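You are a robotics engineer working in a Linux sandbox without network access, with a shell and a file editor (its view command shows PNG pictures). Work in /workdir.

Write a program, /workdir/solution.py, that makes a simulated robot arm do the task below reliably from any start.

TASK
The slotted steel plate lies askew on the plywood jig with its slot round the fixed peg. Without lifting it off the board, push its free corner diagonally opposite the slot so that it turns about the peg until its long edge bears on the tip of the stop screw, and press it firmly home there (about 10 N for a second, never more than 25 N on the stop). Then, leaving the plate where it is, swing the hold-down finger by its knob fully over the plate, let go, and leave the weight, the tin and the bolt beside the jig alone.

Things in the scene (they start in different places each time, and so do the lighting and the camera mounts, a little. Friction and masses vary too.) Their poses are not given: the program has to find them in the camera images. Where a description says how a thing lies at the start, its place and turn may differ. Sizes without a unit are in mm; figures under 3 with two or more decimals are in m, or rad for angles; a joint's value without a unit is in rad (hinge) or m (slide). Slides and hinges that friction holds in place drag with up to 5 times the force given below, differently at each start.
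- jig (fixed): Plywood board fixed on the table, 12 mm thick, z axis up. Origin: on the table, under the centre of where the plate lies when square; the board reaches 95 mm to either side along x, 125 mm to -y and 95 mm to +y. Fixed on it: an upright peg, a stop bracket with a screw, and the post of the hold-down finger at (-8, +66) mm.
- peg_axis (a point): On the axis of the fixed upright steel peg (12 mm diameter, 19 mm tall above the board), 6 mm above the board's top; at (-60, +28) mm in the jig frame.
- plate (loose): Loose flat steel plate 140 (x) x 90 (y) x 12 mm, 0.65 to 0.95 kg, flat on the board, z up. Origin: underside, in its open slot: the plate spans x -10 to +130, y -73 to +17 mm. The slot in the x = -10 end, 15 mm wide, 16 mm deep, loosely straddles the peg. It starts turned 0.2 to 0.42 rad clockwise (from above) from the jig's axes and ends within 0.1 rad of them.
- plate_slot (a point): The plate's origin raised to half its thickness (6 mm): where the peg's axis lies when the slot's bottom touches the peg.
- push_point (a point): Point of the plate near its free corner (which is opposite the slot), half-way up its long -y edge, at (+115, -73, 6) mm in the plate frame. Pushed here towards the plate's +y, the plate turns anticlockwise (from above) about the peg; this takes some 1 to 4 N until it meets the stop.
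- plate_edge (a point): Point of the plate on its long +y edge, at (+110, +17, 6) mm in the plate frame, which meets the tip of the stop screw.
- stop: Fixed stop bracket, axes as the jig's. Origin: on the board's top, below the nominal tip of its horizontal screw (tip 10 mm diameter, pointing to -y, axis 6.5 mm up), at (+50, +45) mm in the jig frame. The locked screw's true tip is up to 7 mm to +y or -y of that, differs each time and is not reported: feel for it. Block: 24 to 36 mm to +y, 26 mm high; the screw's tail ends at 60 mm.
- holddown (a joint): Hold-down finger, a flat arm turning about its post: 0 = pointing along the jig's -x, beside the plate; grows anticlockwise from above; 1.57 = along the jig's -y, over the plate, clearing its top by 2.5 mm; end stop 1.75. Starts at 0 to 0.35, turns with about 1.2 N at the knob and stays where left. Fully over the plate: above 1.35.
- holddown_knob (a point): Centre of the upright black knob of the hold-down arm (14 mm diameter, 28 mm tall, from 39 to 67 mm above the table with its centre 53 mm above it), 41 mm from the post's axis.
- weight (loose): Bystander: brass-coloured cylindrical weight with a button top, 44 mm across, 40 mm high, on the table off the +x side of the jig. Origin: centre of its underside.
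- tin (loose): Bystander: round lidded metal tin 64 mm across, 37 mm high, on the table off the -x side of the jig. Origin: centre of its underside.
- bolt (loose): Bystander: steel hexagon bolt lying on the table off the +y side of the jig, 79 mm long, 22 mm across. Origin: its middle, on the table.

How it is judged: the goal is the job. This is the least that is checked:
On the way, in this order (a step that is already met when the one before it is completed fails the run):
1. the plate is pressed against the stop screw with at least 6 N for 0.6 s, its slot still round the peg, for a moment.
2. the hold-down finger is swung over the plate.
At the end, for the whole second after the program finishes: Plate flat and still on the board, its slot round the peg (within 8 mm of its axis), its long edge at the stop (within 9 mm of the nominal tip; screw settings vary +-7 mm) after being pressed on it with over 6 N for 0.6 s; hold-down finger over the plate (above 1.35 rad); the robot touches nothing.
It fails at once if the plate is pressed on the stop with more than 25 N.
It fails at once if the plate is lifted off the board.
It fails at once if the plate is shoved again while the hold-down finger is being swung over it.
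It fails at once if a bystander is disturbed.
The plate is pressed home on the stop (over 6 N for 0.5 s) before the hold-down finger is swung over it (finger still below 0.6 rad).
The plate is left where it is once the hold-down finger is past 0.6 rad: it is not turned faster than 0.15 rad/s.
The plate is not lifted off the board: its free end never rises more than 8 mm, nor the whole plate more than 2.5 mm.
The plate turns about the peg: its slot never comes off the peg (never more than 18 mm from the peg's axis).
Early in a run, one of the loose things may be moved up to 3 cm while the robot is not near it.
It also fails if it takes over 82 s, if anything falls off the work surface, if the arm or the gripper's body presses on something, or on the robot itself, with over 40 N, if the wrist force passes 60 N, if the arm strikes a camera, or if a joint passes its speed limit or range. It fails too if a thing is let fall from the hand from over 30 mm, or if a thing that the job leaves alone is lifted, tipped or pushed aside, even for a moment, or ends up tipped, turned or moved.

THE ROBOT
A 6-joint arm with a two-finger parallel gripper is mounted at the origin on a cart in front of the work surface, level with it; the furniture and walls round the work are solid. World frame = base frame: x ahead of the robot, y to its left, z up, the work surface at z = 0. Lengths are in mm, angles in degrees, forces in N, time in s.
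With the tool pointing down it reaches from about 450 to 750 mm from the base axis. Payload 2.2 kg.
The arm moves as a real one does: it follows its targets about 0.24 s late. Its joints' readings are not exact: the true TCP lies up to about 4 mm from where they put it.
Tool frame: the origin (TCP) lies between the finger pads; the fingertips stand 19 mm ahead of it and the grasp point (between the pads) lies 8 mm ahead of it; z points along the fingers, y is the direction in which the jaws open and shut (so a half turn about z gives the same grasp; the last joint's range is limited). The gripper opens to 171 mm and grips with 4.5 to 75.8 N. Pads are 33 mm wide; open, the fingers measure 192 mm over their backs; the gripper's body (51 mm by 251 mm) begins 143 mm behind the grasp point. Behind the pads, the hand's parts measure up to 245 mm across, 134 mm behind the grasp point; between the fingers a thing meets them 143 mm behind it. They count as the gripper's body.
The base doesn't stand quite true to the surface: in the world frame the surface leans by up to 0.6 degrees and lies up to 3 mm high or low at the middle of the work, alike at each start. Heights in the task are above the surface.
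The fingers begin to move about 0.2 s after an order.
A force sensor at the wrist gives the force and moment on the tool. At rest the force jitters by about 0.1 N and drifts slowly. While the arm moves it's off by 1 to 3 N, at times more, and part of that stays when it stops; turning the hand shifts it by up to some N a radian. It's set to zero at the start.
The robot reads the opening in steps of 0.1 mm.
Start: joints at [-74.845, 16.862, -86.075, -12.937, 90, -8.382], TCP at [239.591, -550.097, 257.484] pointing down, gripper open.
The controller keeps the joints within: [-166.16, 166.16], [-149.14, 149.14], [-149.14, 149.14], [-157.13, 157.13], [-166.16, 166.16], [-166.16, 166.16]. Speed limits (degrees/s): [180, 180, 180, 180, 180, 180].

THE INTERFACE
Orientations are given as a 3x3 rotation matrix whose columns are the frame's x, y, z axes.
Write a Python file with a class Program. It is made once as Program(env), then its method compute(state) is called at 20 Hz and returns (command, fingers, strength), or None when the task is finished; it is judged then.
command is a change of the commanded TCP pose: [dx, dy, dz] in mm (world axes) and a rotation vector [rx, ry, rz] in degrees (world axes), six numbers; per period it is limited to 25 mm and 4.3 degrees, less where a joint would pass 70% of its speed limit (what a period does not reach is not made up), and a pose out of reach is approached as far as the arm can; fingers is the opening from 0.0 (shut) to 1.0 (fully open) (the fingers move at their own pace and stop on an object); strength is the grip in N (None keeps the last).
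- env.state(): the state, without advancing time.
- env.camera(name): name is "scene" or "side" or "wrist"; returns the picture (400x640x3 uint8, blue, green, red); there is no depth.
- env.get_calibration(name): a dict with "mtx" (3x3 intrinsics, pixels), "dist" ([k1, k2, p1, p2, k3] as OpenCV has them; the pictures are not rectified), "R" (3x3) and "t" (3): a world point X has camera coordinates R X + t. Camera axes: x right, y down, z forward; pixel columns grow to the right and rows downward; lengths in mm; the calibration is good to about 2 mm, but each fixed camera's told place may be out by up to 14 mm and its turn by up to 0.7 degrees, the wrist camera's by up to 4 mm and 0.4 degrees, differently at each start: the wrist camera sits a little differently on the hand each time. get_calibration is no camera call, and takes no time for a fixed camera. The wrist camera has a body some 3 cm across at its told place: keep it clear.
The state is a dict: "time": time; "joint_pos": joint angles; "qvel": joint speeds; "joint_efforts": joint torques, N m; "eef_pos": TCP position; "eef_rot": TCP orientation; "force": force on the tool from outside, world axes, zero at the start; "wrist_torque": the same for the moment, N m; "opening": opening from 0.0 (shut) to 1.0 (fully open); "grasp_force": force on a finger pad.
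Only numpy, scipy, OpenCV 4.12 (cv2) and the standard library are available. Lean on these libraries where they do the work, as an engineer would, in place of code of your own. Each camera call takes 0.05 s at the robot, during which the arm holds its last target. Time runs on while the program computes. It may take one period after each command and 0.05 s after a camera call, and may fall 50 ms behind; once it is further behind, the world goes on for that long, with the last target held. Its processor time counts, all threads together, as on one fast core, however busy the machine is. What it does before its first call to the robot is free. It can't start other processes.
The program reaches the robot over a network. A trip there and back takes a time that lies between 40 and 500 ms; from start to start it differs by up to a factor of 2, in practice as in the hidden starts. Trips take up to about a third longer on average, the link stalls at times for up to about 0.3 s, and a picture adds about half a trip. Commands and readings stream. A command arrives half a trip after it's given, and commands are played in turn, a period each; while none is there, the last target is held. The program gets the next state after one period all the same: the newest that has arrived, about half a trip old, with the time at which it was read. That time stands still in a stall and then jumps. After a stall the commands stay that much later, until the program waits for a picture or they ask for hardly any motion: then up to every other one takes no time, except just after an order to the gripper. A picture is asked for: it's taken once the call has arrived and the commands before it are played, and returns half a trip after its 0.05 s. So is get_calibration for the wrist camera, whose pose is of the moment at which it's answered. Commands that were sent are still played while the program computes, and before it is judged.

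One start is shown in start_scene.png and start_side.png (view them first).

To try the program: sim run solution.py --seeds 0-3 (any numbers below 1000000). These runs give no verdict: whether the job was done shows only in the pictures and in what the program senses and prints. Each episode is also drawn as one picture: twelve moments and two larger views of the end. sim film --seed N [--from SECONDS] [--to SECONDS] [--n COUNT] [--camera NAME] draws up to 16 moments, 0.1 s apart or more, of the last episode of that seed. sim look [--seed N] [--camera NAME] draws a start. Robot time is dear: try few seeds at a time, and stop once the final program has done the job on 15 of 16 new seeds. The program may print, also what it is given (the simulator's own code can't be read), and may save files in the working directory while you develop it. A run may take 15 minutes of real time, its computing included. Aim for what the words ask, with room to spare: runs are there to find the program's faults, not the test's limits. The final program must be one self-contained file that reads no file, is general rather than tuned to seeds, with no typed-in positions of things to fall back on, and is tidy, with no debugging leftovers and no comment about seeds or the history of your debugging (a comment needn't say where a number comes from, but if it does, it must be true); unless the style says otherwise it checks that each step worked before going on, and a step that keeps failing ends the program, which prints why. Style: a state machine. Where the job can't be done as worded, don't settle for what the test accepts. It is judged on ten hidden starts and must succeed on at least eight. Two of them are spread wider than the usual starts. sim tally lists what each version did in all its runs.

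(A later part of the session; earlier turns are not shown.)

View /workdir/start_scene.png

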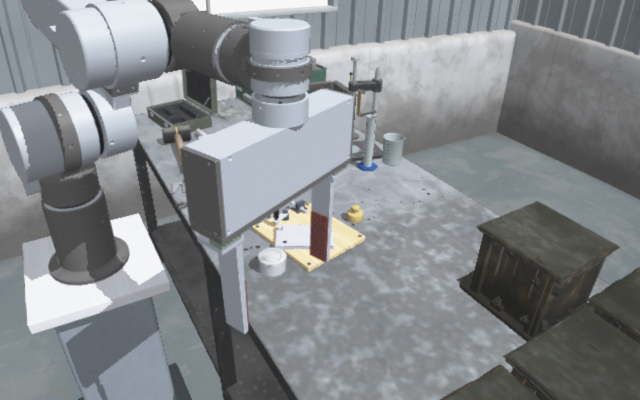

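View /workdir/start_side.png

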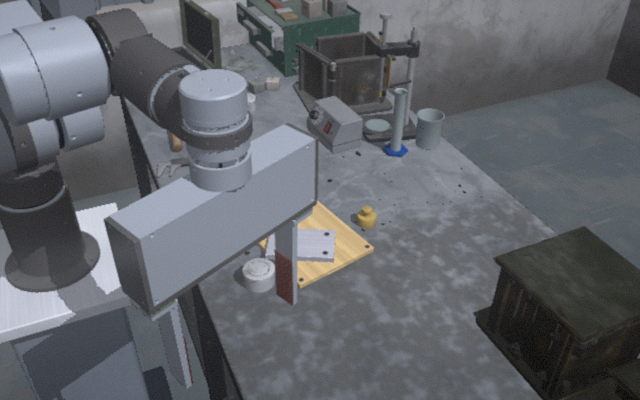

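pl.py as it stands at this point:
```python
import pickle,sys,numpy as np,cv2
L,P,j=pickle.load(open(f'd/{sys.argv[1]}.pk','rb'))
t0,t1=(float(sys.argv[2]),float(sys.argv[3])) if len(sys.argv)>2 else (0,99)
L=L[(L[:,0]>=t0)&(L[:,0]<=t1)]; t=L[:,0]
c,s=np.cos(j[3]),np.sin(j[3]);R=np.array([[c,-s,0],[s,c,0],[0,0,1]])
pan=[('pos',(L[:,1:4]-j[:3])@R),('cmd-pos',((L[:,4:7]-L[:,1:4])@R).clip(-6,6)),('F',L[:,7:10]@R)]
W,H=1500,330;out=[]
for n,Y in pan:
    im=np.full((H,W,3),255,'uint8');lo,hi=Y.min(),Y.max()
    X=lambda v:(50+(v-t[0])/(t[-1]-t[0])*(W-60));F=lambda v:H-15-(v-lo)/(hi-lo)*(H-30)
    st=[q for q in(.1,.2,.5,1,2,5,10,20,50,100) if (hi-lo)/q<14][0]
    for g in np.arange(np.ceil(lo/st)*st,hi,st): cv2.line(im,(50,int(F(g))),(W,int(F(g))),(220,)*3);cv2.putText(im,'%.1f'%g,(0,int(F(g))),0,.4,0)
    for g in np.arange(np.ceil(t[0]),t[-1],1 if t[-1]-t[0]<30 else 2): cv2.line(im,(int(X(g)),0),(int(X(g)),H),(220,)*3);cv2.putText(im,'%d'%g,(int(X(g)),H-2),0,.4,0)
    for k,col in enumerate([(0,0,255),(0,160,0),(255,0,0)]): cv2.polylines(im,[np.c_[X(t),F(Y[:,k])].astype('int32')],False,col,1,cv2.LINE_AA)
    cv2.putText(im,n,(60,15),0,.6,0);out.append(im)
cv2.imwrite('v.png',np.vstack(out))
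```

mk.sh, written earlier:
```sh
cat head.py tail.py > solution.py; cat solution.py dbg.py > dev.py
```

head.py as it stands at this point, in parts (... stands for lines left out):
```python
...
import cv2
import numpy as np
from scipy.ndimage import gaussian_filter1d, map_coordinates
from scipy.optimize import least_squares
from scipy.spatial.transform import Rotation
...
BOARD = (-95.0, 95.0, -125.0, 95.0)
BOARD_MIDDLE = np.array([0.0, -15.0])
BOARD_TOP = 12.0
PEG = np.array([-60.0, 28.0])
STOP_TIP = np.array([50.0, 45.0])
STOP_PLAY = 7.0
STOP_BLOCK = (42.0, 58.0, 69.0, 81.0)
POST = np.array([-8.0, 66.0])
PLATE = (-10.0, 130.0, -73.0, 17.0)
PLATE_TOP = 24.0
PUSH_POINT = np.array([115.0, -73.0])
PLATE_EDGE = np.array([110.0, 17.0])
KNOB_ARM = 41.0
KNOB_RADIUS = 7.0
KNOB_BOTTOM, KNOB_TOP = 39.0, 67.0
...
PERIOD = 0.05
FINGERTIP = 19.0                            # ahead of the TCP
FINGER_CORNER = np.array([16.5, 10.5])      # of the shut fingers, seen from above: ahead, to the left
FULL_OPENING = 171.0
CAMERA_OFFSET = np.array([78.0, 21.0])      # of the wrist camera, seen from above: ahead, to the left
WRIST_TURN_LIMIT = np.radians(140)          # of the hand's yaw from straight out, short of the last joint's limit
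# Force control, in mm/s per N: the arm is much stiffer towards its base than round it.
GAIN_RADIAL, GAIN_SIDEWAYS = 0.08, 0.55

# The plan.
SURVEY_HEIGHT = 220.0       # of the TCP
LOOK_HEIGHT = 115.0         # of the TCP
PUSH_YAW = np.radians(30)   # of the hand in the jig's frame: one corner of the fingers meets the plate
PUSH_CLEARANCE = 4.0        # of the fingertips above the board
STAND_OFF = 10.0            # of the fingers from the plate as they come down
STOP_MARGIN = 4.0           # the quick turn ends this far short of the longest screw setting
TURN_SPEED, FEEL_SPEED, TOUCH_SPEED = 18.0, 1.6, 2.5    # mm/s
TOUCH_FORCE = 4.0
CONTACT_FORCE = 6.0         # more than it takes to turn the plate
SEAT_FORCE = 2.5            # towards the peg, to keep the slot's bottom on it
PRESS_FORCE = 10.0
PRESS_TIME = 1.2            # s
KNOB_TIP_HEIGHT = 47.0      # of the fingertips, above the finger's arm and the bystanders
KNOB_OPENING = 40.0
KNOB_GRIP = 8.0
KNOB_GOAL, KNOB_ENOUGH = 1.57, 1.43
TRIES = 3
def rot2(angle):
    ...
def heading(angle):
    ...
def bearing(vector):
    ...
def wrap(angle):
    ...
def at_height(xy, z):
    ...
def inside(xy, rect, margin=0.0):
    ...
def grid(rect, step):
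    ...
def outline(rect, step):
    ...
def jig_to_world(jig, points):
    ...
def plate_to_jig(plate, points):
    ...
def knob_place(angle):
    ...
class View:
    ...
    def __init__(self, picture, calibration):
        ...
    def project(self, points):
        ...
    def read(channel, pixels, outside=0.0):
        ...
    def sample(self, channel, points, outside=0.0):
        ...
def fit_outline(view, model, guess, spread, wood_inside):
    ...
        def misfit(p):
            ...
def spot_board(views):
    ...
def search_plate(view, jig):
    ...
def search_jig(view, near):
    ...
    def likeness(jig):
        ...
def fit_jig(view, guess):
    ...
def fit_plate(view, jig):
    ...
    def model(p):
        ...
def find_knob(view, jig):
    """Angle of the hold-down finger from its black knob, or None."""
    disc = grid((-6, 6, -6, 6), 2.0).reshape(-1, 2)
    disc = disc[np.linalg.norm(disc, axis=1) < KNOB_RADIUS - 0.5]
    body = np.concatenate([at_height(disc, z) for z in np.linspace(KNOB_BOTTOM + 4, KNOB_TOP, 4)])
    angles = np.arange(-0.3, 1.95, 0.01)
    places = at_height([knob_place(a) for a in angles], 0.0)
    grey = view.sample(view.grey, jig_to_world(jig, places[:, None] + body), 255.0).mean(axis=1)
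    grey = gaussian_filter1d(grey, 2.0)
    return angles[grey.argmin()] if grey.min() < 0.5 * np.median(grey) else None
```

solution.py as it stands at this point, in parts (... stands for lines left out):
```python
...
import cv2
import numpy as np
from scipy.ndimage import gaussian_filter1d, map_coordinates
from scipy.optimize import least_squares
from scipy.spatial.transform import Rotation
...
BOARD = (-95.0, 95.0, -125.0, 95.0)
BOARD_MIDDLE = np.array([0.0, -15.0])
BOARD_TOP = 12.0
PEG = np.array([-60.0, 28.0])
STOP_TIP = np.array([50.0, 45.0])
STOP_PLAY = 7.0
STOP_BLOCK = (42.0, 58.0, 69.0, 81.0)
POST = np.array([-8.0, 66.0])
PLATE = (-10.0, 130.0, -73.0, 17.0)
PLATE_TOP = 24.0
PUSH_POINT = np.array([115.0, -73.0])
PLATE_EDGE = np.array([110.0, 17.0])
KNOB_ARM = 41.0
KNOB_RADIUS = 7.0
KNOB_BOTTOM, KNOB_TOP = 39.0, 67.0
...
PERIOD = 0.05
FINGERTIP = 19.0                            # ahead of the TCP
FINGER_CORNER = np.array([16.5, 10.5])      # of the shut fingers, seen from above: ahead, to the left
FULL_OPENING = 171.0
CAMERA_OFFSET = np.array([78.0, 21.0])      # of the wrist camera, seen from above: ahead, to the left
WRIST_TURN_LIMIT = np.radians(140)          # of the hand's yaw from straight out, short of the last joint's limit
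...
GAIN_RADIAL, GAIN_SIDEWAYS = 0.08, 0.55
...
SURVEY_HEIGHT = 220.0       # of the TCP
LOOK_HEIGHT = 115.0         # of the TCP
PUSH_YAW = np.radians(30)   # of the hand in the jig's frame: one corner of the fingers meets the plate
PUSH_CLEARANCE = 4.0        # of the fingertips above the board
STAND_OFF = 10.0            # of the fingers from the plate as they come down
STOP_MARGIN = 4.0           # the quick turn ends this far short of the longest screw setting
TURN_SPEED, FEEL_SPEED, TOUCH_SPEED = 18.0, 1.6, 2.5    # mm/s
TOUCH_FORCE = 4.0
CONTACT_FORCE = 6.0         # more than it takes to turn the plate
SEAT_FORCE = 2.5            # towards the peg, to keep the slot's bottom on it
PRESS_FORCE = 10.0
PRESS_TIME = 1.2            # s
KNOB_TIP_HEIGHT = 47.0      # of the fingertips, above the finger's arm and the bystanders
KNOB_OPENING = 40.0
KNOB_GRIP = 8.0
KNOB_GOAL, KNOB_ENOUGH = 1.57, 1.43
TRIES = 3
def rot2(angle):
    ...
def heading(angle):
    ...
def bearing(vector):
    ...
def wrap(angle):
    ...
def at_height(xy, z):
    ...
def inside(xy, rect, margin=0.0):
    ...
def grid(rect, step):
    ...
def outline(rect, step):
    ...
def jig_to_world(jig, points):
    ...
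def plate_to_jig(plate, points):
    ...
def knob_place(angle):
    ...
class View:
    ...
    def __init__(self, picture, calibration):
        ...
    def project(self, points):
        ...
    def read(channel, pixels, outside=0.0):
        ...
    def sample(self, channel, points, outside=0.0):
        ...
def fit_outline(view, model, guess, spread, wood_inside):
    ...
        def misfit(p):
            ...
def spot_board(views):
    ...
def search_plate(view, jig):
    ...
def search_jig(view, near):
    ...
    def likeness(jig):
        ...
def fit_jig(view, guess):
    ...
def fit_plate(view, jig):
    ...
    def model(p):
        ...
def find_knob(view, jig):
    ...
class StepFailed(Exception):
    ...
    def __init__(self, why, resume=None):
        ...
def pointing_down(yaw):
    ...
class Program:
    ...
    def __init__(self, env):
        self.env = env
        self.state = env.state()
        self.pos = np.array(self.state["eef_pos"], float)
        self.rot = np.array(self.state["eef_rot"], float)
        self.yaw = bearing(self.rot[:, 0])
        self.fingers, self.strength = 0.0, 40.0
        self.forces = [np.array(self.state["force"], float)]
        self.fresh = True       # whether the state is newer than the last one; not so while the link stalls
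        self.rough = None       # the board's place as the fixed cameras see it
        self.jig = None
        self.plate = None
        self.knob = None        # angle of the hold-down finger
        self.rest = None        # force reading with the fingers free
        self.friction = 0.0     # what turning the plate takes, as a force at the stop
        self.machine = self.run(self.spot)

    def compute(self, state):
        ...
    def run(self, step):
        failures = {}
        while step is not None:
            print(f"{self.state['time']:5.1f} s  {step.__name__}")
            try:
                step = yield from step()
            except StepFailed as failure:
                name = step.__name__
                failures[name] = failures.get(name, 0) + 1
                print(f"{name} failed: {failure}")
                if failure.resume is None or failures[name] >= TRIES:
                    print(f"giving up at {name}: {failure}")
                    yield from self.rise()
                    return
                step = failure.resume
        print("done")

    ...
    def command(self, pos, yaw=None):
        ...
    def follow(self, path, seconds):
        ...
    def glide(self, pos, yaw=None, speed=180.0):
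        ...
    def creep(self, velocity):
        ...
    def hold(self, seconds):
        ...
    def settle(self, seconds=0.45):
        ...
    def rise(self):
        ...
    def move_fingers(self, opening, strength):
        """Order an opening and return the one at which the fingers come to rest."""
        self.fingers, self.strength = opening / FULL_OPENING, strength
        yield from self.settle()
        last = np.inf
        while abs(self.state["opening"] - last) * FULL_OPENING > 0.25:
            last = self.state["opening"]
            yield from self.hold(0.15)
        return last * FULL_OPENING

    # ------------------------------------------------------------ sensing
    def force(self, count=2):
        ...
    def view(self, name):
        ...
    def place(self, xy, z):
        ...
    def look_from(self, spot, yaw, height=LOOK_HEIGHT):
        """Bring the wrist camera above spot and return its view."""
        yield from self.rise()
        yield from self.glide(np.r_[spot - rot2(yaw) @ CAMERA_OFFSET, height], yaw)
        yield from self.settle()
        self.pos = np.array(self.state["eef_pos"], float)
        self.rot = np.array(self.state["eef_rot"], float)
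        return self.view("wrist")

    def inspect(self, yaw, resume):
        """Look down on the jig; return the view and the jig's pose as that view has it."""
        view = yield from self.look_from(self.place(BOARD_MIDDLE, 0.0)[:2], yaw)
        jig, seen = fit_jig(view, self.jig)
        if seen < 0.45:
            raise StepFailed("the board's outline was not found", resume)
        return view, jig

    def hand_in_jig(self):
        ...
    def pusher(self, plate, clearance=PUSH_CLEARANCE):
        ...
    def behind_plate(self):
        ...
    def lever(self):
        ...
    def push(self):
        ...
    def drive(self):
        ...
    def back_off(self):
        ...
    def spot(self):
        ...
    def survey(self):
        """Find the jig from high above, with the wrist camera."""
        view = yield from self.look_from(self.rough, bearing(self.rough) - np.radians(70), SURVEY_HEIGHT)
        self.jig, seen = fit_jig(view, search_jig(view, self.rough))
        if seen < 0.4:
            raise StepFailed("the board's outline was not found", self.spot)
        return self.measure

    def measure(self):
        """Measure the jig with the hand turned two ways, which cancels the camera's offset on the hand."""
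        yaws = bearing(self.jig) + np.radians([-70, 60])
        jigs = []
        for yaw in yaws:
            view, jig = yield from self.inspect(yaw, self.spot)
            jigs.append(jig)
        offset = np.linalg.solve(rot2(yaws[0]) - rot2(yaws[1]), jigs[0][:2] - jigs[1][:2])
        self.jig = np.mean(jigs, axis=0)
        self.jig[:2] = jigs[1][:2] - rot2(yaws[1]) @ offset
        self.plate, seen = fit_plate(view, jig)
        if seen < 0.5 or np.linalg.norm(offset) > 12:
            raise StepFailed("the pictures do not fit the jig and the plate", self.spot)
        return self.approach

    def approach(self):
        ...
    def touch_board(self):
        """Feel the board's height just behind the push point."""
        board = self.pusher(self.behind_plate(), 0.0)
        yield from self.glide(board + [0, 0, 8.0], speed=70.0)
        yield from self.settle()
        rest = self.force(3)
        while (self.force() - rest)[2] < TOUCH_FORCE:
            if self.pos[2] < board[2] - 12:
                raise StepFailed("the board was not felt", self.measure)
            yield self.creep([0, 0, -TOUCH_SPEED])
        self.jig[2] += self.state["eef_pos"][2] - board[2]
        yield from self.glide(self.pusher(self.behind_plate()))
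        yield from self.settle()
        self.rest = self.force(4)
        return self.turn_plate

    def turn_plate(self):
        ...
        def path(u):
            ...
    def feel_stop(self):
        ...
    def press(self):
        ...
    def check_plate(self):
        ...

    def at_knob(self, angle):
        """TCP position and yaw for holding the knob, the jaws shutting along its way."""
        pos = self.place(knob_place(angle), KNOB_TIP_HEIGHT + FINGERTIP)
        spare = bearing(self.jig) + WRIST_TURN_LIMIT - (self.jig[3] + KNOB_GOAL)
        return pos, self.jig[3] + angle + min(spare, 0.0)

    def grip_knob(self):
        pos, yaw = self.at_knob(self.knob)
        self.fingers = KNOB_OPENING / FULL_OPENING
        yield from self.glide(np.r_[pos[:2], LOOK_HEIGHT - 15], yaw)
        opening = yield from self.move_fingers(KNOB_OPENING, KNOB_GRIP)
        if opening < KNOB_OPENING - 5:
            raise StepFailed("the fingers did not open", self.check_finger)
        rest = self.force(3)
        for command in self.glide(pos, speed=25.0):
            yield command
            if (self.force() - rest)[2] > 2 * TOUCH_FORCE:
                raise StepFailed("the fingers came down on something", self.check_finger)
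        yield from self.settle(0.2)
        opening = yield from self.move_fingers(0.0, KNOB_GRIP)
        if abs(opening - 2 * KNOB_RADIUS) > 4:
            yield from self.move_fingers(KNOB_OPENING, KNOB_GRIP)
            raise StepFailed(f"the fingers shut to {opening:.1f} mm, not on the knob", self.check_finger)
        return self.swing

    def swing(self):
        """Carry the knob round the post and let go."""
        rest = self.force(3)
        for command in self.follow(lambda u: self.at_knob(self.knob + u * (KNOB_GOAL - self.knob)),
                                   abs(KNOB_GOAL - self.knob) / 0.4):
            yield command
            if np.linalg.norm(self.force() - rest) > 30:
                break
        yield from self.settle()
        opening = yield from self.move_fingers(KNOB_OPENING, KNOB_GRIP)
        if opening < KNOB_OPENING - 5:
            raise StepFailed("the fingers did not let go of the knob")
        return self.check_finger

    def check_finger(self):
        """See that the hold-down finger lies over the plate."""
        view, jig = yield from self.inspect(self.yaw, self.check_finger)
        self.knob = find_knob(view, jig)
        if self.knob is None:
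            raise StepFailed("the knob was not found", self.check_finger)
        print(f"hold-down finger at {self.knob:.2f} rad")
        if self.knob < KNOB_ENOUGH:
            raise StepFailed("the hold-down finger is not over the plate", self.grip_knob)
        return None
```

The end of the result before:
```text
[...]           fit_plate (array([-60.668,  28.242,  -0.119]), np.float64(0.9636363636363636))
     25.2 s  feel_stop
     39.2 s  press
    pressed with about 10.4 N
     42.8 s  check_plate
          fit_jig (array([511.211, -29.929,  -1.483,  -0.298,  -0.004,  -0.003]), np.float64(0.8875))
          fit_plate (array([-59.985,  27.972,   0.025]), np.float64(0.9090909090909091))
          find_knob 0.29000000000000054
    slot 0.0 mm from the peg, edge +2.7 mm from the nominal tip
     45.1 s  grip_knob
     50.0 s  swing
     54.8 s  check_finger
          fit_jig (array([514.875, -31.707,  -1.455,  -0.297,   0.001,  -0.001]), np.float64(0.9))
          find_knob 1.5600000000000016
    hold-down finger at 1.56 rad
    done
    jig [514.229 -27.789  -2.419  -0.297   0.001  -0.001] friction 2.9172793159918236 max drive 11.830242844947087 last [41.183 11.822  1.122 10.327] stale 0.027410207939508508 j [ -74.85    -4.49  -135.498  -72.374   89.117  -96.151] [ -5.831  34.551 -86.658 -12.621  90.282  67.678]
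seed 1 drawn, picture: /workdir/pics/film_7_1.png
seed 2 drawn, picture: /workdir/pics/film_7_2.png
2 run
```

```bash
cd /workdir; python3 pl.py 9148 12 57; python3 -c "
import pickle,cv2,numpy as np
o=[]
for t in ('7187','9148'):
  L,P,j=pickle.load(open(f'd/{t}.pk','rb')); o.append(cv2.resize(P[-1][1][:300,170:450],None,fx=3,fy=3,interpolation=cv2.INTER_CUBIC))
cv2.imwrite('w.png',np.hstack(o))"
```

View /workdir/v.png

View /workdir/w.png

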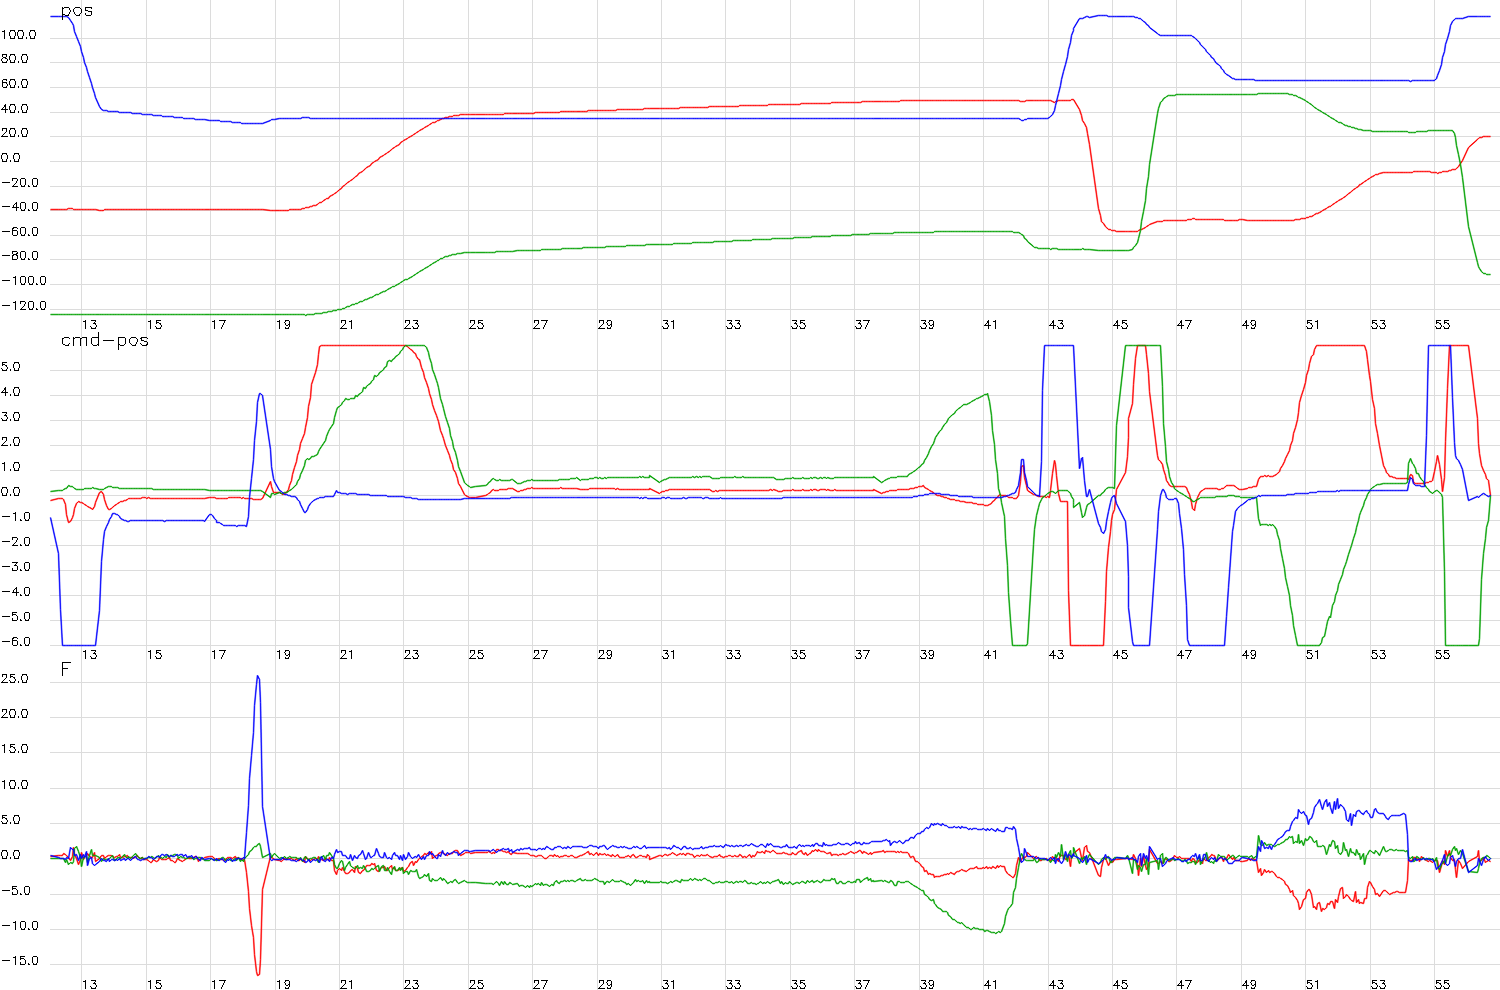

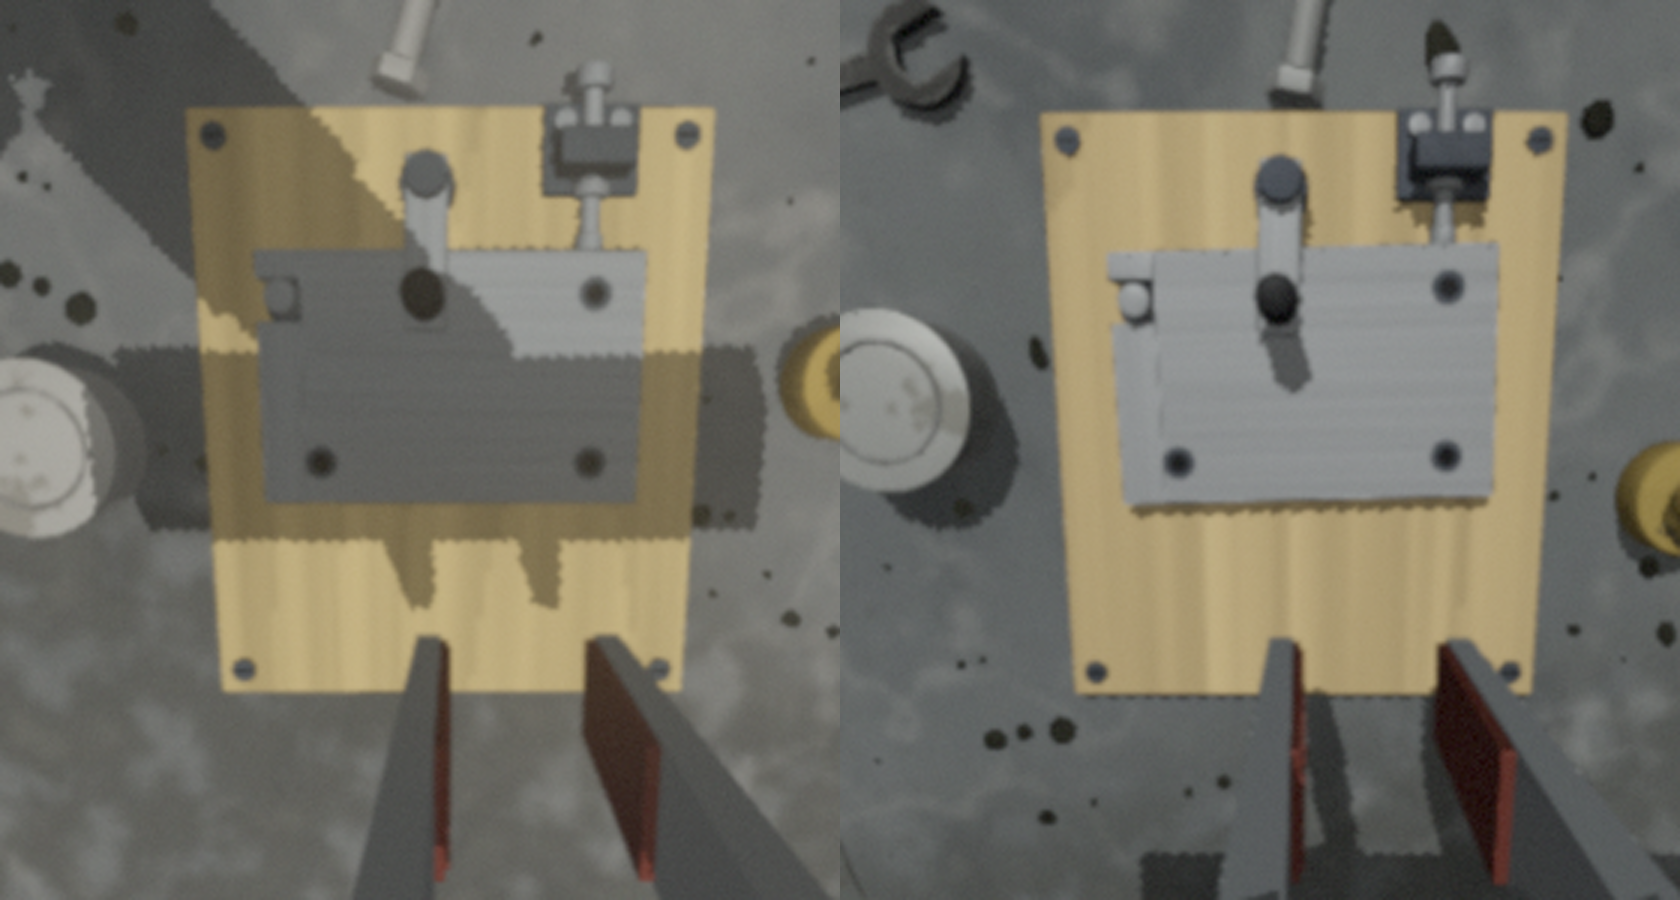

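```bash
cd /workdir; python3 - <<'E'
s=open('head.py').read()
s=s.replace("""    return angles[grey.argmin()] if grey.min() < 0.5 * np.median(grey) else None
""","""    angle = angles[grey.argmin()]
    return angle if grey.min() < 0.85 * grey[np.abs(angles - angle) > 0.4].min() else None
""").replace("18.0, 1.6, 2.5 ","18.0, 1.6, 1.4 ").replace("TOUCH_FORCE = 4.0","TOUCH_FORCE = 3.0")
open('head.py','w').write(s)
s=open('tail.py').read()
s=s.replace("board + [0, 0, 8.0]","board + [0, 0, 6.5]").replace("board[2] - 12","board[2] - 10")
s=s.replace("""        self.jig[2] += self.state["eef_pos"][2] - board[2]
""","""        self.jig[2] += self.state["eef_pos"][2] - board[2]
        yield self.command(self.pusher(self.behind_plate(), PUSH_CLEARANCE / 2))
""").replace("2 * TOUCH_FORCE","3 * TOUCH_FORCE")
s=s.replace("""        self.rough = None  ""","""        self.retrying = False
        self.rough = None  """)
s=s.replace("""                step = yield from step()
""","""                step = yield from step()
                self.retrying = False
""").replace("""                step = failure.resume
""","""                step, self.retrying = failure.resume, True
""")
s=s.replace("""        view = yield from self.look_from(self.place(BOARD""","""        if self.retrying:
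            yaw -= 0.5      # the hand's shadow then falls elsewhere
        view = yield from self.look_from(self.place(BOARD""")
s=s.replace("""        yaws = bearing(self.jig) + np.radians([-70, 60])
        jigs = []
        for yaw in yaws:
            view, jig = yield from self.inspect(yaw, self.spot)
            jigs.append(jig)
""","""        jigs, yaws = [], []
        for turn in np.radians([-70, 60]):
            view, jig = yield from self.inspect(bearing(self.jig) + turn, self.spot)
            jigs.append(jig)
            yaws.append(self.yaw)
""")
open('tail.py','w').write(s)
E
cat > t2.py <<'E'
import head,pickle,glob,numpy as np,inspect
from head import *
src=inspect.getsource(find_knob).replace("    return angle if","    return round(angle,2),round(grey.min()),round(grey.min()/grey[np.abs(angles - angle) > 0.4].min(),2)#")
exec(src)
for f in sorted(glob.glob('d/[0-9]*.pk')):
    L,P,j=pickle.load(open(f,'rb')); o=[]
    for n,p,c,t in P[3:]:
        v=View(p,c); jj,q=fit_jig(v,j); o.append(tuple(map(float,find_knob(v,jj))))
    print(f,o)
E
python3 t2.py; sh mk.sh; sim run dev.py --seeds 3-6 | grep -v fit_
```

```text
d/5851.pk [(0.43, 51.0, 0.6700000166893005), (0.38, 36.0, 0.38999998569488525), (0.35, 23.0, 0.20999999344348907), (0.34, 23.0, 0.20999999344348907), (0.37, 35.0, 0.3199999928474426)]
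d/7187.pk [(0.02, 58.0, 0.41999998688697815), (0.02, 53.0, 0.36000001430511475), (0.02, 41.0, 0.3400000035762787), (0.03, 16.0, 0.18000000715255737), (0.02, 54.0, 0.3700000047683716), (1.55, 53.0, 0.5400000214576721), (1.55, 53.0, 0.5299999713897705), (1.55, 53.0, 0.5299999713897705)]
d/9148.pk [(0.29, 45.0, 0.5), (0.29, 40.0, 0.4699999988079071), (0.29, 40.0, 0.46000000834465027), (0.25, 24.0, 0.2199999988079071), (0.29, 42.0, 0.4699999988079071), (1.56, 47.0, 0.3400000035762787)]
seed 3: ran (55.92 s, 0.1 s of it while the program computed)
  peaks (forces smoothed over 0.04 s; joint_speed as a share of its limit): {'wrist_N': 10.65, 'joint_speed': 0.46}
  printed:
    tag 5543
      0.0 s  spot
          spot_board [ 696. -140.]
      0.1 s  survey
      4.7 s  measure
      9.8 s  approach
     11.6 s  touch_board
     21.9 s  turn_plate
     27.7 s  feel_stop
     35.7 s  press
    pressed with about 10.3 N
     40.0 s  check_plate
          find_knob 0.08000000000000035
    slot 0.5 mm from the peg, edge -3.7 mm from the nominal tip
     42.2 s  grip_knob
     47.0 s  swing
     52.3 s  check_finger
          find_knob 1.5600000000000016
    hold-down finger at 1.56 rad
    done
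    jig [ 641.898 -117.746   -2.869    0.049   -0.002    0.001] friction 2.0348606707714536 max drive 11.285382029833979 last [38.425 11.285  1.167 10.153] stale 0.007897334649555774 j [ -74.85     7.079 -105.249  -49.402   89.116 -117.376] [-13.235  54.86  -68.766 -12.621  90.267  68.137]
seed 4: ran (49.82 s, 0.1 s of it while the program computed)
  peaks (forces smoothed over 0.04 s; joint_speed as a share of its limit): {'wrist_N': 11.1, 'joint_speed': 0.46}
  printed:
    tag 4510
      0.0 s  spot
          spot_board [ 624. -148.]
      0.1 s  survey
      4.3 s  measure
      9.2 s  approach
     11.3 s  touch_board
     18.2 s  turn_plate
     24.0 s  feel_stop
     30.4 s  press
    pressed with about 10.6 N
     34.5 s  check_plate
          find_knob 0.23000000000000048
    slot 0.8 mm from the peg, edge -5.5 mm from the nominal tip
     36.7 s  grip_knob
     41.4 s  swing
     46.3 s  check_finger
          find_knob 1.5600000000000016
    hold-down finger at 1.56 rad
    done
    jig [ 594.578 -101.307   -2.879   -0.298   -0.       0.002] friction 2.5031322094878754 max drive 12.058979216708558 last [32.708 11.846  1.359 10.663] stale 0.016741071428571428 j [ -74.85     3.349 -114.662  -58.989   89.115  -99.471] [-12.196  44.535 -86.658 -12.621  90.254  67.931]
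seed 5: ran (60.25 s, 0.1 s of it while the program computed)
  peaks (forces smoothed over 0.04 s; joint_speed as a share of its limit): {'wrist_N': 11.33, 'joint_speed': 0.46}
  printed:
    tag 7544
      0.0 s  spot
          spot_board [ 680. -212.]
      0.1 s  survey
      4.6 s  measure
      9.5 s  approach
     11.4 s  touch_board
     20.1 s  turn_plate
     26.0 s  feel_stop
     41.4 s  press
    pressed with about 10.1 N
     45.4 s  check_plate
          find_knob 0.3900000000000006
    slot 1.3 mm from the peg, edge +5.9 mm from the nominal tip
     47.6 s  grip_knob
     52.1 s  swing
     56.8 s  check_finger
          find_knob 1.5700000000000016
    hold-down finger at 1.57 rad
    done
    jig [ 637.198 -177.803   -3.398   -0.161   -0.002    0.002] friction 2.397959716289536 max drive 11.326484763749049 last [43.783 11.255  1.652  9.489] stale 0.013623978201634877 j [ -74.85     9.844 -100.516  -47.759   89.116 -110.9  ] [-19.147  55.653 -67.203 -12.621  90.264  68.169]
seed 6: ran (57.09 s, 0.1 s of it while the program computed)
  peaks (forces smoothed over 0.04 s; joint_speed as a share of its limit): {'wrist_N': 12.34, 'joint_speed': 0.46}
  printed:
    tag 1727
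      0.0 s  spot
          spot_board [ 704. -100.]
      0.1 s  survey
      5.0 s  measure
     10.0 s  approach
     11.8 s  touch_board
     23.3 s  turn_plate
     28.8 s  feel_stop
     37.4 s  press
    pressed with about 10.5 N
     41.4 s  check_plate
          find_knob 0.07000000000000034
    slot 0.6 mm from the peg, edge -2.8 mm from the nominal tip
     43.8 s  grip_knob
     48.4 s  swing
     53.6 s  check_finger
          find_knob 1.5500000000000016
    hold-down finger at 1.55 rad
    done
    jig [ 635.039 -113.726   -2.962   -0.094   -0.003    0.001] friction 2.22746768682312 max drive 11.64717672325366 last [39.742 11.647  1.489 10.255] stale 0.02895752895752896 j [ -74.85     5.534 -104.891  -49.263   89.117 -109.786] [ -9.956  52.363 -72.329 -12.621  90.273  68.128]
seed 3 drawn, picture: /workdir/pics/film_11_3.png
seed 4 drawn, picture: /workdir/pics/film_11_4.png
seed 5 drawn, picture: /workdir/pics/film_11_5.png
seed 6 drawn, picture: /workdir/pics/film_11_6.png
4 run
```

```bash
cd /workdir; cat > t3.py <<'E'
import pickle,glob,numpy as np
from head import *
for f in sorted(glob.glob('d/[0-9]*.pk')):
    L,P,j=pickle.load(open(f,'rb'))
    z=[fit_jig(View(p,c),j)[0][2] for n,p,c,t in P[2:6]]
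    print(f,np.round(z,1),'felt',j[2].round(1),'r',np.hypot(*j[:2]).round(), 'dz',(j[2]-np.mean(z[1:3])).round(1))
E
python3 t3.py; python3 pl.py 1727 11 55
```

View /workdir/v.png

View /workdir/pics/film_11_5.png

```text
d/1727.pk [2.4 0.8 0.9 1.3] felt -3.0 r 645.0 dz -3.8
d/4510.pk [-3.  -4.9 -4.6 -4.5] felt -2.9 r 603.0 dz 1.9
d/5543.pk [ 1.3 -0.4 -0.2  0.2] felt -2.9 r 653.0 dz -2.6
d/5851.pk [ 0.8 -0.8 -0.8 -0.6] felt -3.0 r 627.0 dz -2.2
d/7187.pk [ 0.4 -1.5 -1.2 -1. ] felt -2.8 r 532.0 dz -1.5
d/7544.pk [-0.9 -3.  -2.9 -2.7] felt -3.4 r 662.0 dz -0.4
d/9148.pk [ 1.3 -1.7 -1.4 -1.3] felt -2.4 r 515.0 dz -0.9
```

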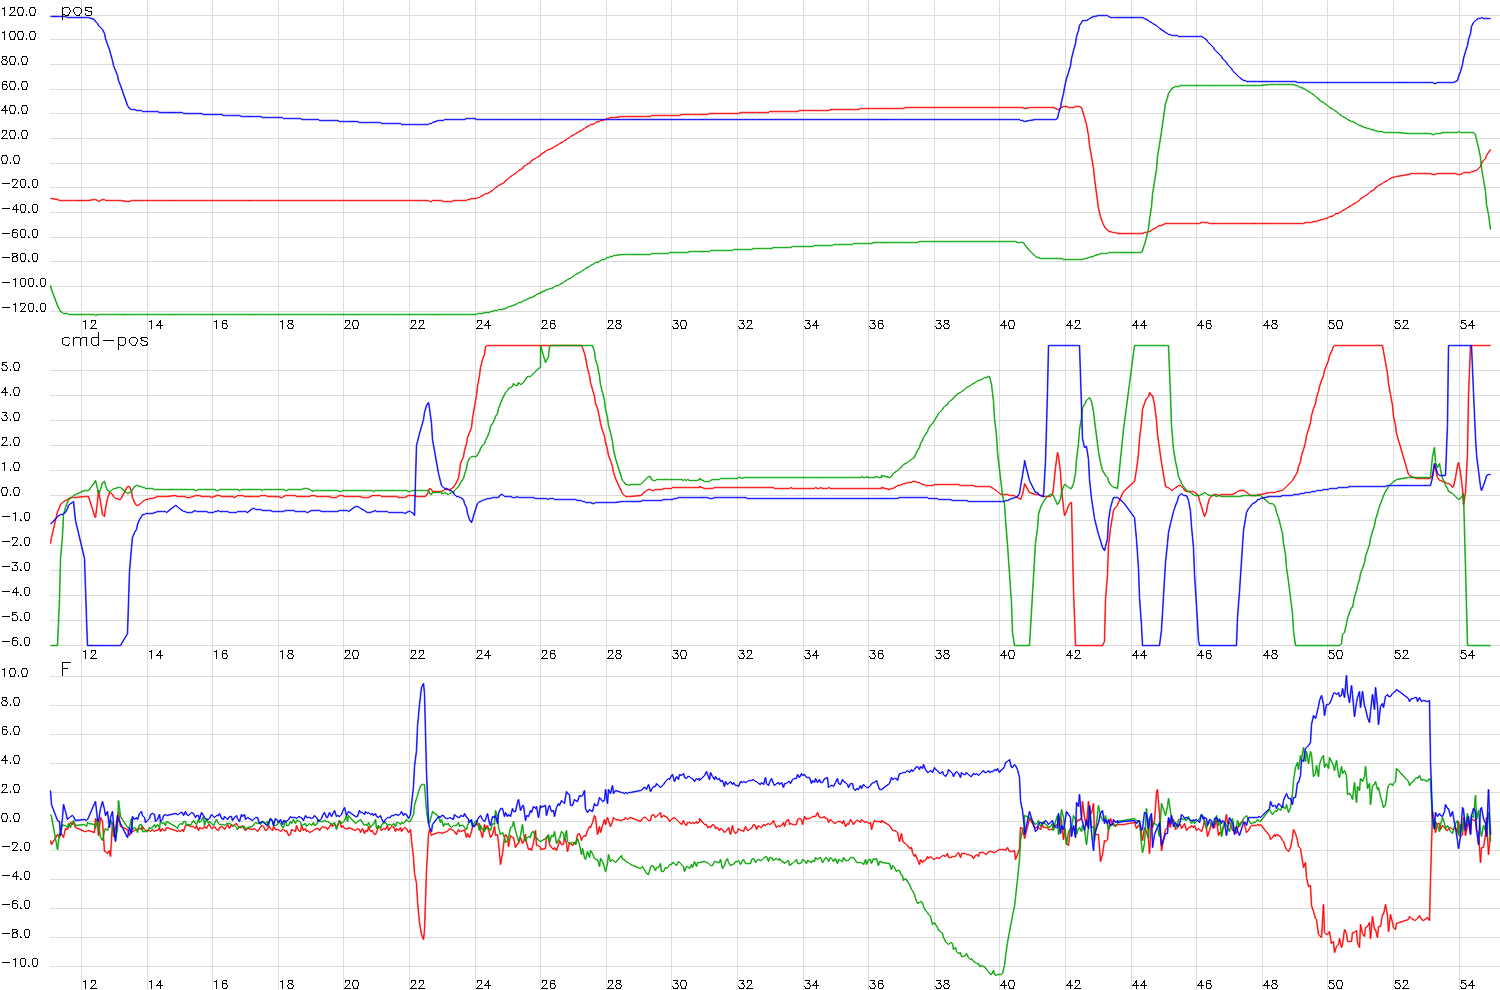

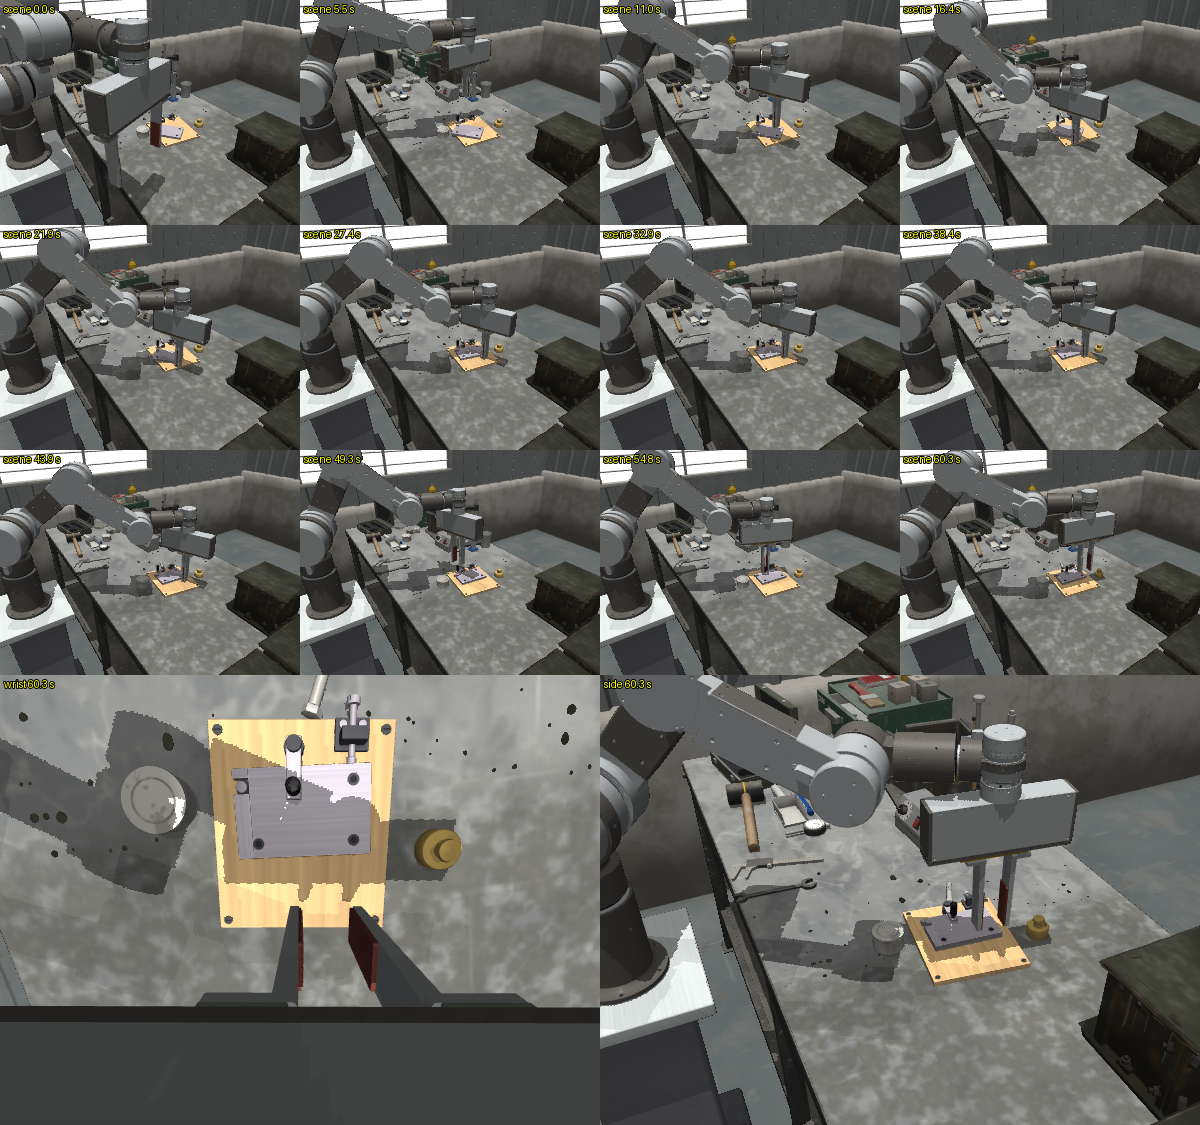

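```bash
cd /workdir; python3 - <<'E'
s=open('tail.py').read()
s=s.replace("""        view = yield from self.look_from(self.rough, bearing(self.rough) - np.radians(70), SURVEY_HEIGHT)
""","""        direction = bearing(self.rough)
        spot = np.clip(np.linalg.norm(self.rough), *SURVEY_REACH) * heading(direction)
        view = yield from self.look_from(spot, direction - np.radians(70), SURVEY_HEIGHT)
""")
s=s.replace('''        """Carry the knob round the post and let go."""''','''        """Carry the knob round the post; stop short if it jams."""''')
s=s.replace("""        yield from self.settle()
        opening = yield from self.move_fingers(KNOB_OPENING, KNOB_GRIP)
        if opening < KNOB_OPENING - 5:
            raise StepFailed("the fingers did not let go""","""        yield from self.settle()
        return self.let_go

    def let_go(self):
        \"\"\"Open the fingers clear of the knob.\"\"\"
        opening = yield from self.move_fingers(KNOB_OPENING, KNOB_GRIP)
        if opening < KNOB_OPENING - 5:
            raise StepFailed("the fingers did not let go""")
s=s.replace("""    def grip_knob(self):
""","""    def grip_knob(self):
        \"\"\"Come down round the knob and take it lightly.\"\"\"
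""")
s=s.replace('''See that the hold-down finger lies over the plate."""''','''See that the hold-down finger lies over the plate and that the plate has stayed put."""''')
s=s.replace("""self.grip_knob)
        return None
""","""self.grip_knob)
        plate, seen = fit_plate(view, jig)
        if seen < 0.4:
            raise StepFailed("the plate was not found", self.check_finger)
        moved = np.linalg.norm(plate_to_jig(plate, PLATE_EDGE) - plate_to_jig(self.plate, PLATE_EDGE))
        print(f"plate {moved:.1f} mm from where it was left")
        if moved > 3:
            raise StepFailed("the plate has moved under the hold-down finger")
        return None
""")
open('tail.py','w').write(s)
s=open('head.py').read()
s=s.replace("LOOK_HEIGHT = 115.0 ","SURVEY_REACH = (520.0, 680.0)   # of the camera, from the base's axis\nLOOK_HEIGHT = 115.0 ")
open('head.py','w').write(s)
E
sh mk.sh
cat > t4.py <<'E'
import pickle,glob,numpy as np
from head import *
np.set_printoptions(precision=2,suppress=True)
for g in [(1,1,1),(.55,.55,.55),(1.35,1.35,1.35),(1.6,1.6,1.6),(.85,1,1.12),(1.15,1,.88)]:
  print(g)
  for f in sorted(glob.glob('d/[0-9]*.pk')):
    L,P,j=pickle.load(open(f,'rb'))
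    V=[View((p*np.array(g)).clip(0,255).astype('uint8'),c) for n,p,c,t in P]
    r=spot_board(V[:2]); 
    jj,q=fit_jig(V[2],search_jig(V[2],j[:2]+[60,-50] if r is None else r))
    j2,q2=fit_jig(V[4],jj); pl,q3=fit_plate(V[4],j2)
    j3,q4=fit_jig(V[-1],j)
    print('  ',f,None if r is None else (r-j[:2]).round(),(j2-j)[:4],np.array([q,q2,q3,q4]),pl,find_knob(V[-1],j3))
E
python3 t4.py
```

```text
(1, 1, 1)
   d/1727.pk [69. 14.] [ 0.01 -1.43  3.9  -0.  ] [0.89 0.83 0.99 0.89] [-55.67  26.63  -0.66] 1.5500000000000016
   d/4510.pk [ 29. -47.] [-0.15  0.22 -1.75  0.  ] [0.81 0.86 0.91 0.89] [-56.55  27.05  -0.7 ] 1.5600000000000016
   d/5543.pk [ 54. -22.] [-0.62 -0.26  2.67 -0.  ] [0.84 0.81 0.98 0.88] [-58.04  26.87  -0.7 ] 1.5600000000000016
   d/5851.pk [ 10. -19.] [-1.9  -2.26  2.21 -0.  ] [0.84 0.87 0.99 0.88] [-55.9   27.15  -0.58] 0.3700000000000006
   d/7187.pk [ 58. -20.] [-3.76  0.17  1.59  0.  ] [0.88 0.82 0.99 0.9 ] [-57.44  27.28  -0.65] 1.5500000000000016
   d/7544.pk [ 43. -34.] [2.78 0.59 0.46 0.  ] [0.82 0.81 0.93 0.89] [-58.06  26.91  -0.73] 1.5700000000000016
   d/9148.pk [ 62. -56.] [-0.47 -3.71  0.99 -0.  ] [0.79 0.86 0.91 0.9 ] [-56.47  26.72  -0.73] 1.5600000000000016
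(0.55, 0.55, 0.55)
   d/1727.pk [61.  6.] [-0.   -1.4   3.82 -0.  ] [0.89 0.84 0.99 0.89] [-55.59  26.59  -0.66] 1.5500000000000016
   d/4510.pk [ 37. -31.] [-0.16  0.24 -1.81 -0.  ] [0.81 0.86 0.91 0.89] [-56.51  26.99  -0.7 ] 1.5600000000000016
   d/5543.pk [ 46. -22.] [-0.61 -0.29  2.58 -0.  ] [0.84 0.81 0.98 0.88] [-58.02  26.91  -0.71] 1.5600000000000016
   d/5851.pk [ 42. -27.] [-1.91 -2.23  2.1  -0.  ] [0.84 0.87 0.99 0.89] [-55.86  27.1   -0.58] 0.3700000000000006
   d/7187.pk [ 50. -28.] [-3.78  0.21  1.49  0.  ] [0.88 0.82 0.99 0.89] [-57.42  27.22  -0.65] 1.5500000000000016
   d/7544.pk [ 43. -18.] [2.79 0.57 0.44 0.  ] [0.82 0.8  0.92 0.89] [-58.12  26.95  -0.73] 1.5700000000000016
   d/9148.pk [ 62. -48.] [-0.48 -3.75  0.99  0.  ] [0.79 0.85 0.92 0.9 ] [-56.46  26.81  -0.73] 1.5600000000000016
(1.35, 1.35, 1.35)
   d/1727.pk [61.  6.] [ 0.   -1.43  3.97 -0.  ] [0.89 0.83 1.   0.89] [-55.64  26.65  -0.66] 1.5500000000000016
   d/4510.pk [  5. -55.] [-0.14  0.2  -1.71  0.  ] [0.81 0.86 0.91 0.89] [-56.57  27.09  -0.7 ] 1.5600000000000016
   d/5543.pk [ 62. -22.] [-0.63 -0.27  2.64 -0.  ] [0.84 0.81 0.98 0.88] [-58.02  26.85  -0.7 ] 1.5600000000000016
   d/5851.pk [-14. -11.] [-1.91 -2.23  2.22 -0.  ] [0.84 0.87 0.99 0.89] [-55.88  27.13  -0.58] 0.3700000000000006
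   d/7187.pk [ 42. -60.] [-3.75  0.18  1.61  0.  ] [0.88 0.82 0.99 0.9 ] [-57.51  27.26  -0.65] 1.5500000000000016
   d/7544.pk [ -13. -106.] [2.78 0.61 0.77 0.  ] [0.82 0.81 0.92 0.89] [-58.14  26.95  -0.73] 1.5600000000000016
   d/9148.pk [  14. -112.] [-0.45 -3.72  1.02 -0.  ] [0.79 0.86 0.91 0.9 ] [-56.49  26.73  -0.73] 1.5500000000000016
(1.6, 1.6, 1.6)
   d/1727.pk [-91. -66.] [ 0.02 -1.41  3.97 -0.  ] [0.89 0.83 0.99 0.89] [-55.66  26.62  -0.66] 1.5500000000000016
   d/4510.pk [-67. -95.] [-0.15  0.2  -1.18  0.  ] [0.81 0.86 0.88 0.89] [-56.67  27.31  -0.7 ] 1.5600000000000016
   d/5543.pk [-98. -70.] [-0.6  -0.21  3.51  0.  ] [0.84 0.79 0.97 0.88] [-57.95  26.96  -0.71] 1.5600000000000016
   d/5851.pk [-62. -27.] [-1.85 -2.28  2.32 -0.  ] [0.84 0.87 0.98 0.89] [-55.92  27.24  -0.58] 0.3700000000000006
   d/7187.pk [ 10. -68.] [-3.63  0.36  2.67 -0.  ] [0.88 0.82 0.95 0.88] [-58.03  27.05  -0.65] 1.5600000000000016
   d/7544.pk None [ 2.97  0.58  2.21 -0.  ] [0.79 0.68 0.72 0.53] [-58.8   26.67  -0.73] 1.5300000000000016
   d/9148.pk [  22. -112.] [-0.43 -3.65  1.59  0.  ] [0.78 0.86 0.9  0.9 ] [-56.47  26.63  -0.73] 1.5500000000000016
(0.85, 1, 1.12)
   d/1727.pk [69. 14.] [-0.01 -1.5   4.76 -0.  ] [0.89 0.84 0.98 0.89] [-55.88  26.76  -0.66] 1.5400000000000016
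   d/4510.pk [ 37. -39.] [-0.15  0.21 -1.52  0.  ] [0.8  0.86 0.91 0.89] [-56.65  27.12  -0.7 ] 1.5600000000000016
   d/5543.pk [ 54. -22.] [-0.66 -0.33  3.45  0.  ] [0.84 0.81 0.96 0.88] [-58.23  27.1   -0.7 ] 1.5600000000000016
   d/5851.pk [ 18. -67.] [-1.91 -2.25  2.75 -0.  ] [0.84 0.87 0.98 0.88] [-56.06  27.21  -0.58] 0.3800000000000006
   d/7187.pk [ 58. -52.] [-3.74  0.14  2.2   0.  ] [0.88 0.82 0.92 0.88] [-57.81  27.48  -0.65] 1.5500000000000016
   d/7544.pk [ 51. -34.] [2.7  0.5  0.96 0.  ] [0.82 0.79 0.88 0.9 ] [-58.28  27.17  -0.73] 1.5700000000000016
   d/9148.pk [ 62. -64.] [-0.5  -3.69  1.6   0.  ] [0.78 0.86 0.9  0.9 ] [-56.69  26.6   -0.72] 1.5600000000000016
(1.15, 1, 0.88)
   d/1727.pk [69. 14.] [ 0.01 -1.42  3.85 -0.  ] [0.89 0.83 0.99 0.89] [-55.59  26.6   -0.66] 1.5400000000000016
   d/4510.pk [ 37. -39.] [-0.16  0.21 -1.8   0.  ] [0.8  0.86 0.91 0.89] [-56.4   27.07  -0.7 ] 1.5600000000000016
   d/5543.pk [ 54. -22.] [-0.65 -0.27  2.58 -0.  ] [0.84 0.81 0.98 0.88] [-58.02  26.88  -0.7 ] 1.5600000000000016
   d/5851.pk [ 10. -19.] [-1.91 -2.27  2.16  0.  ] [0.85 0.87 0.99 0.89] [-55.84  27.16  -0.58] 0.3700000000000006
   d/7187.pk [ 58. -28.] [-3.77  0.2   1.54  0.  ] [0.88 0.82 0.99 0.89] [-57.45  27.22  -0.65] 1.5500000000000016
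   d/7544.pk [ 43. -34.] [ 2.76  0.57  0.43 -0.  ] [0.82 0.79 0.92 0.89] [-58.07  26.94  -0.73] 1.5700000000000016
   d/9148.pk [ 62. -56.] [-0.47 -3.73  0.98 -0.  ] [0.78 0.86 0.93 0.9 ] [-56.51  26.77  -0.73] 1.5600000000000016
```

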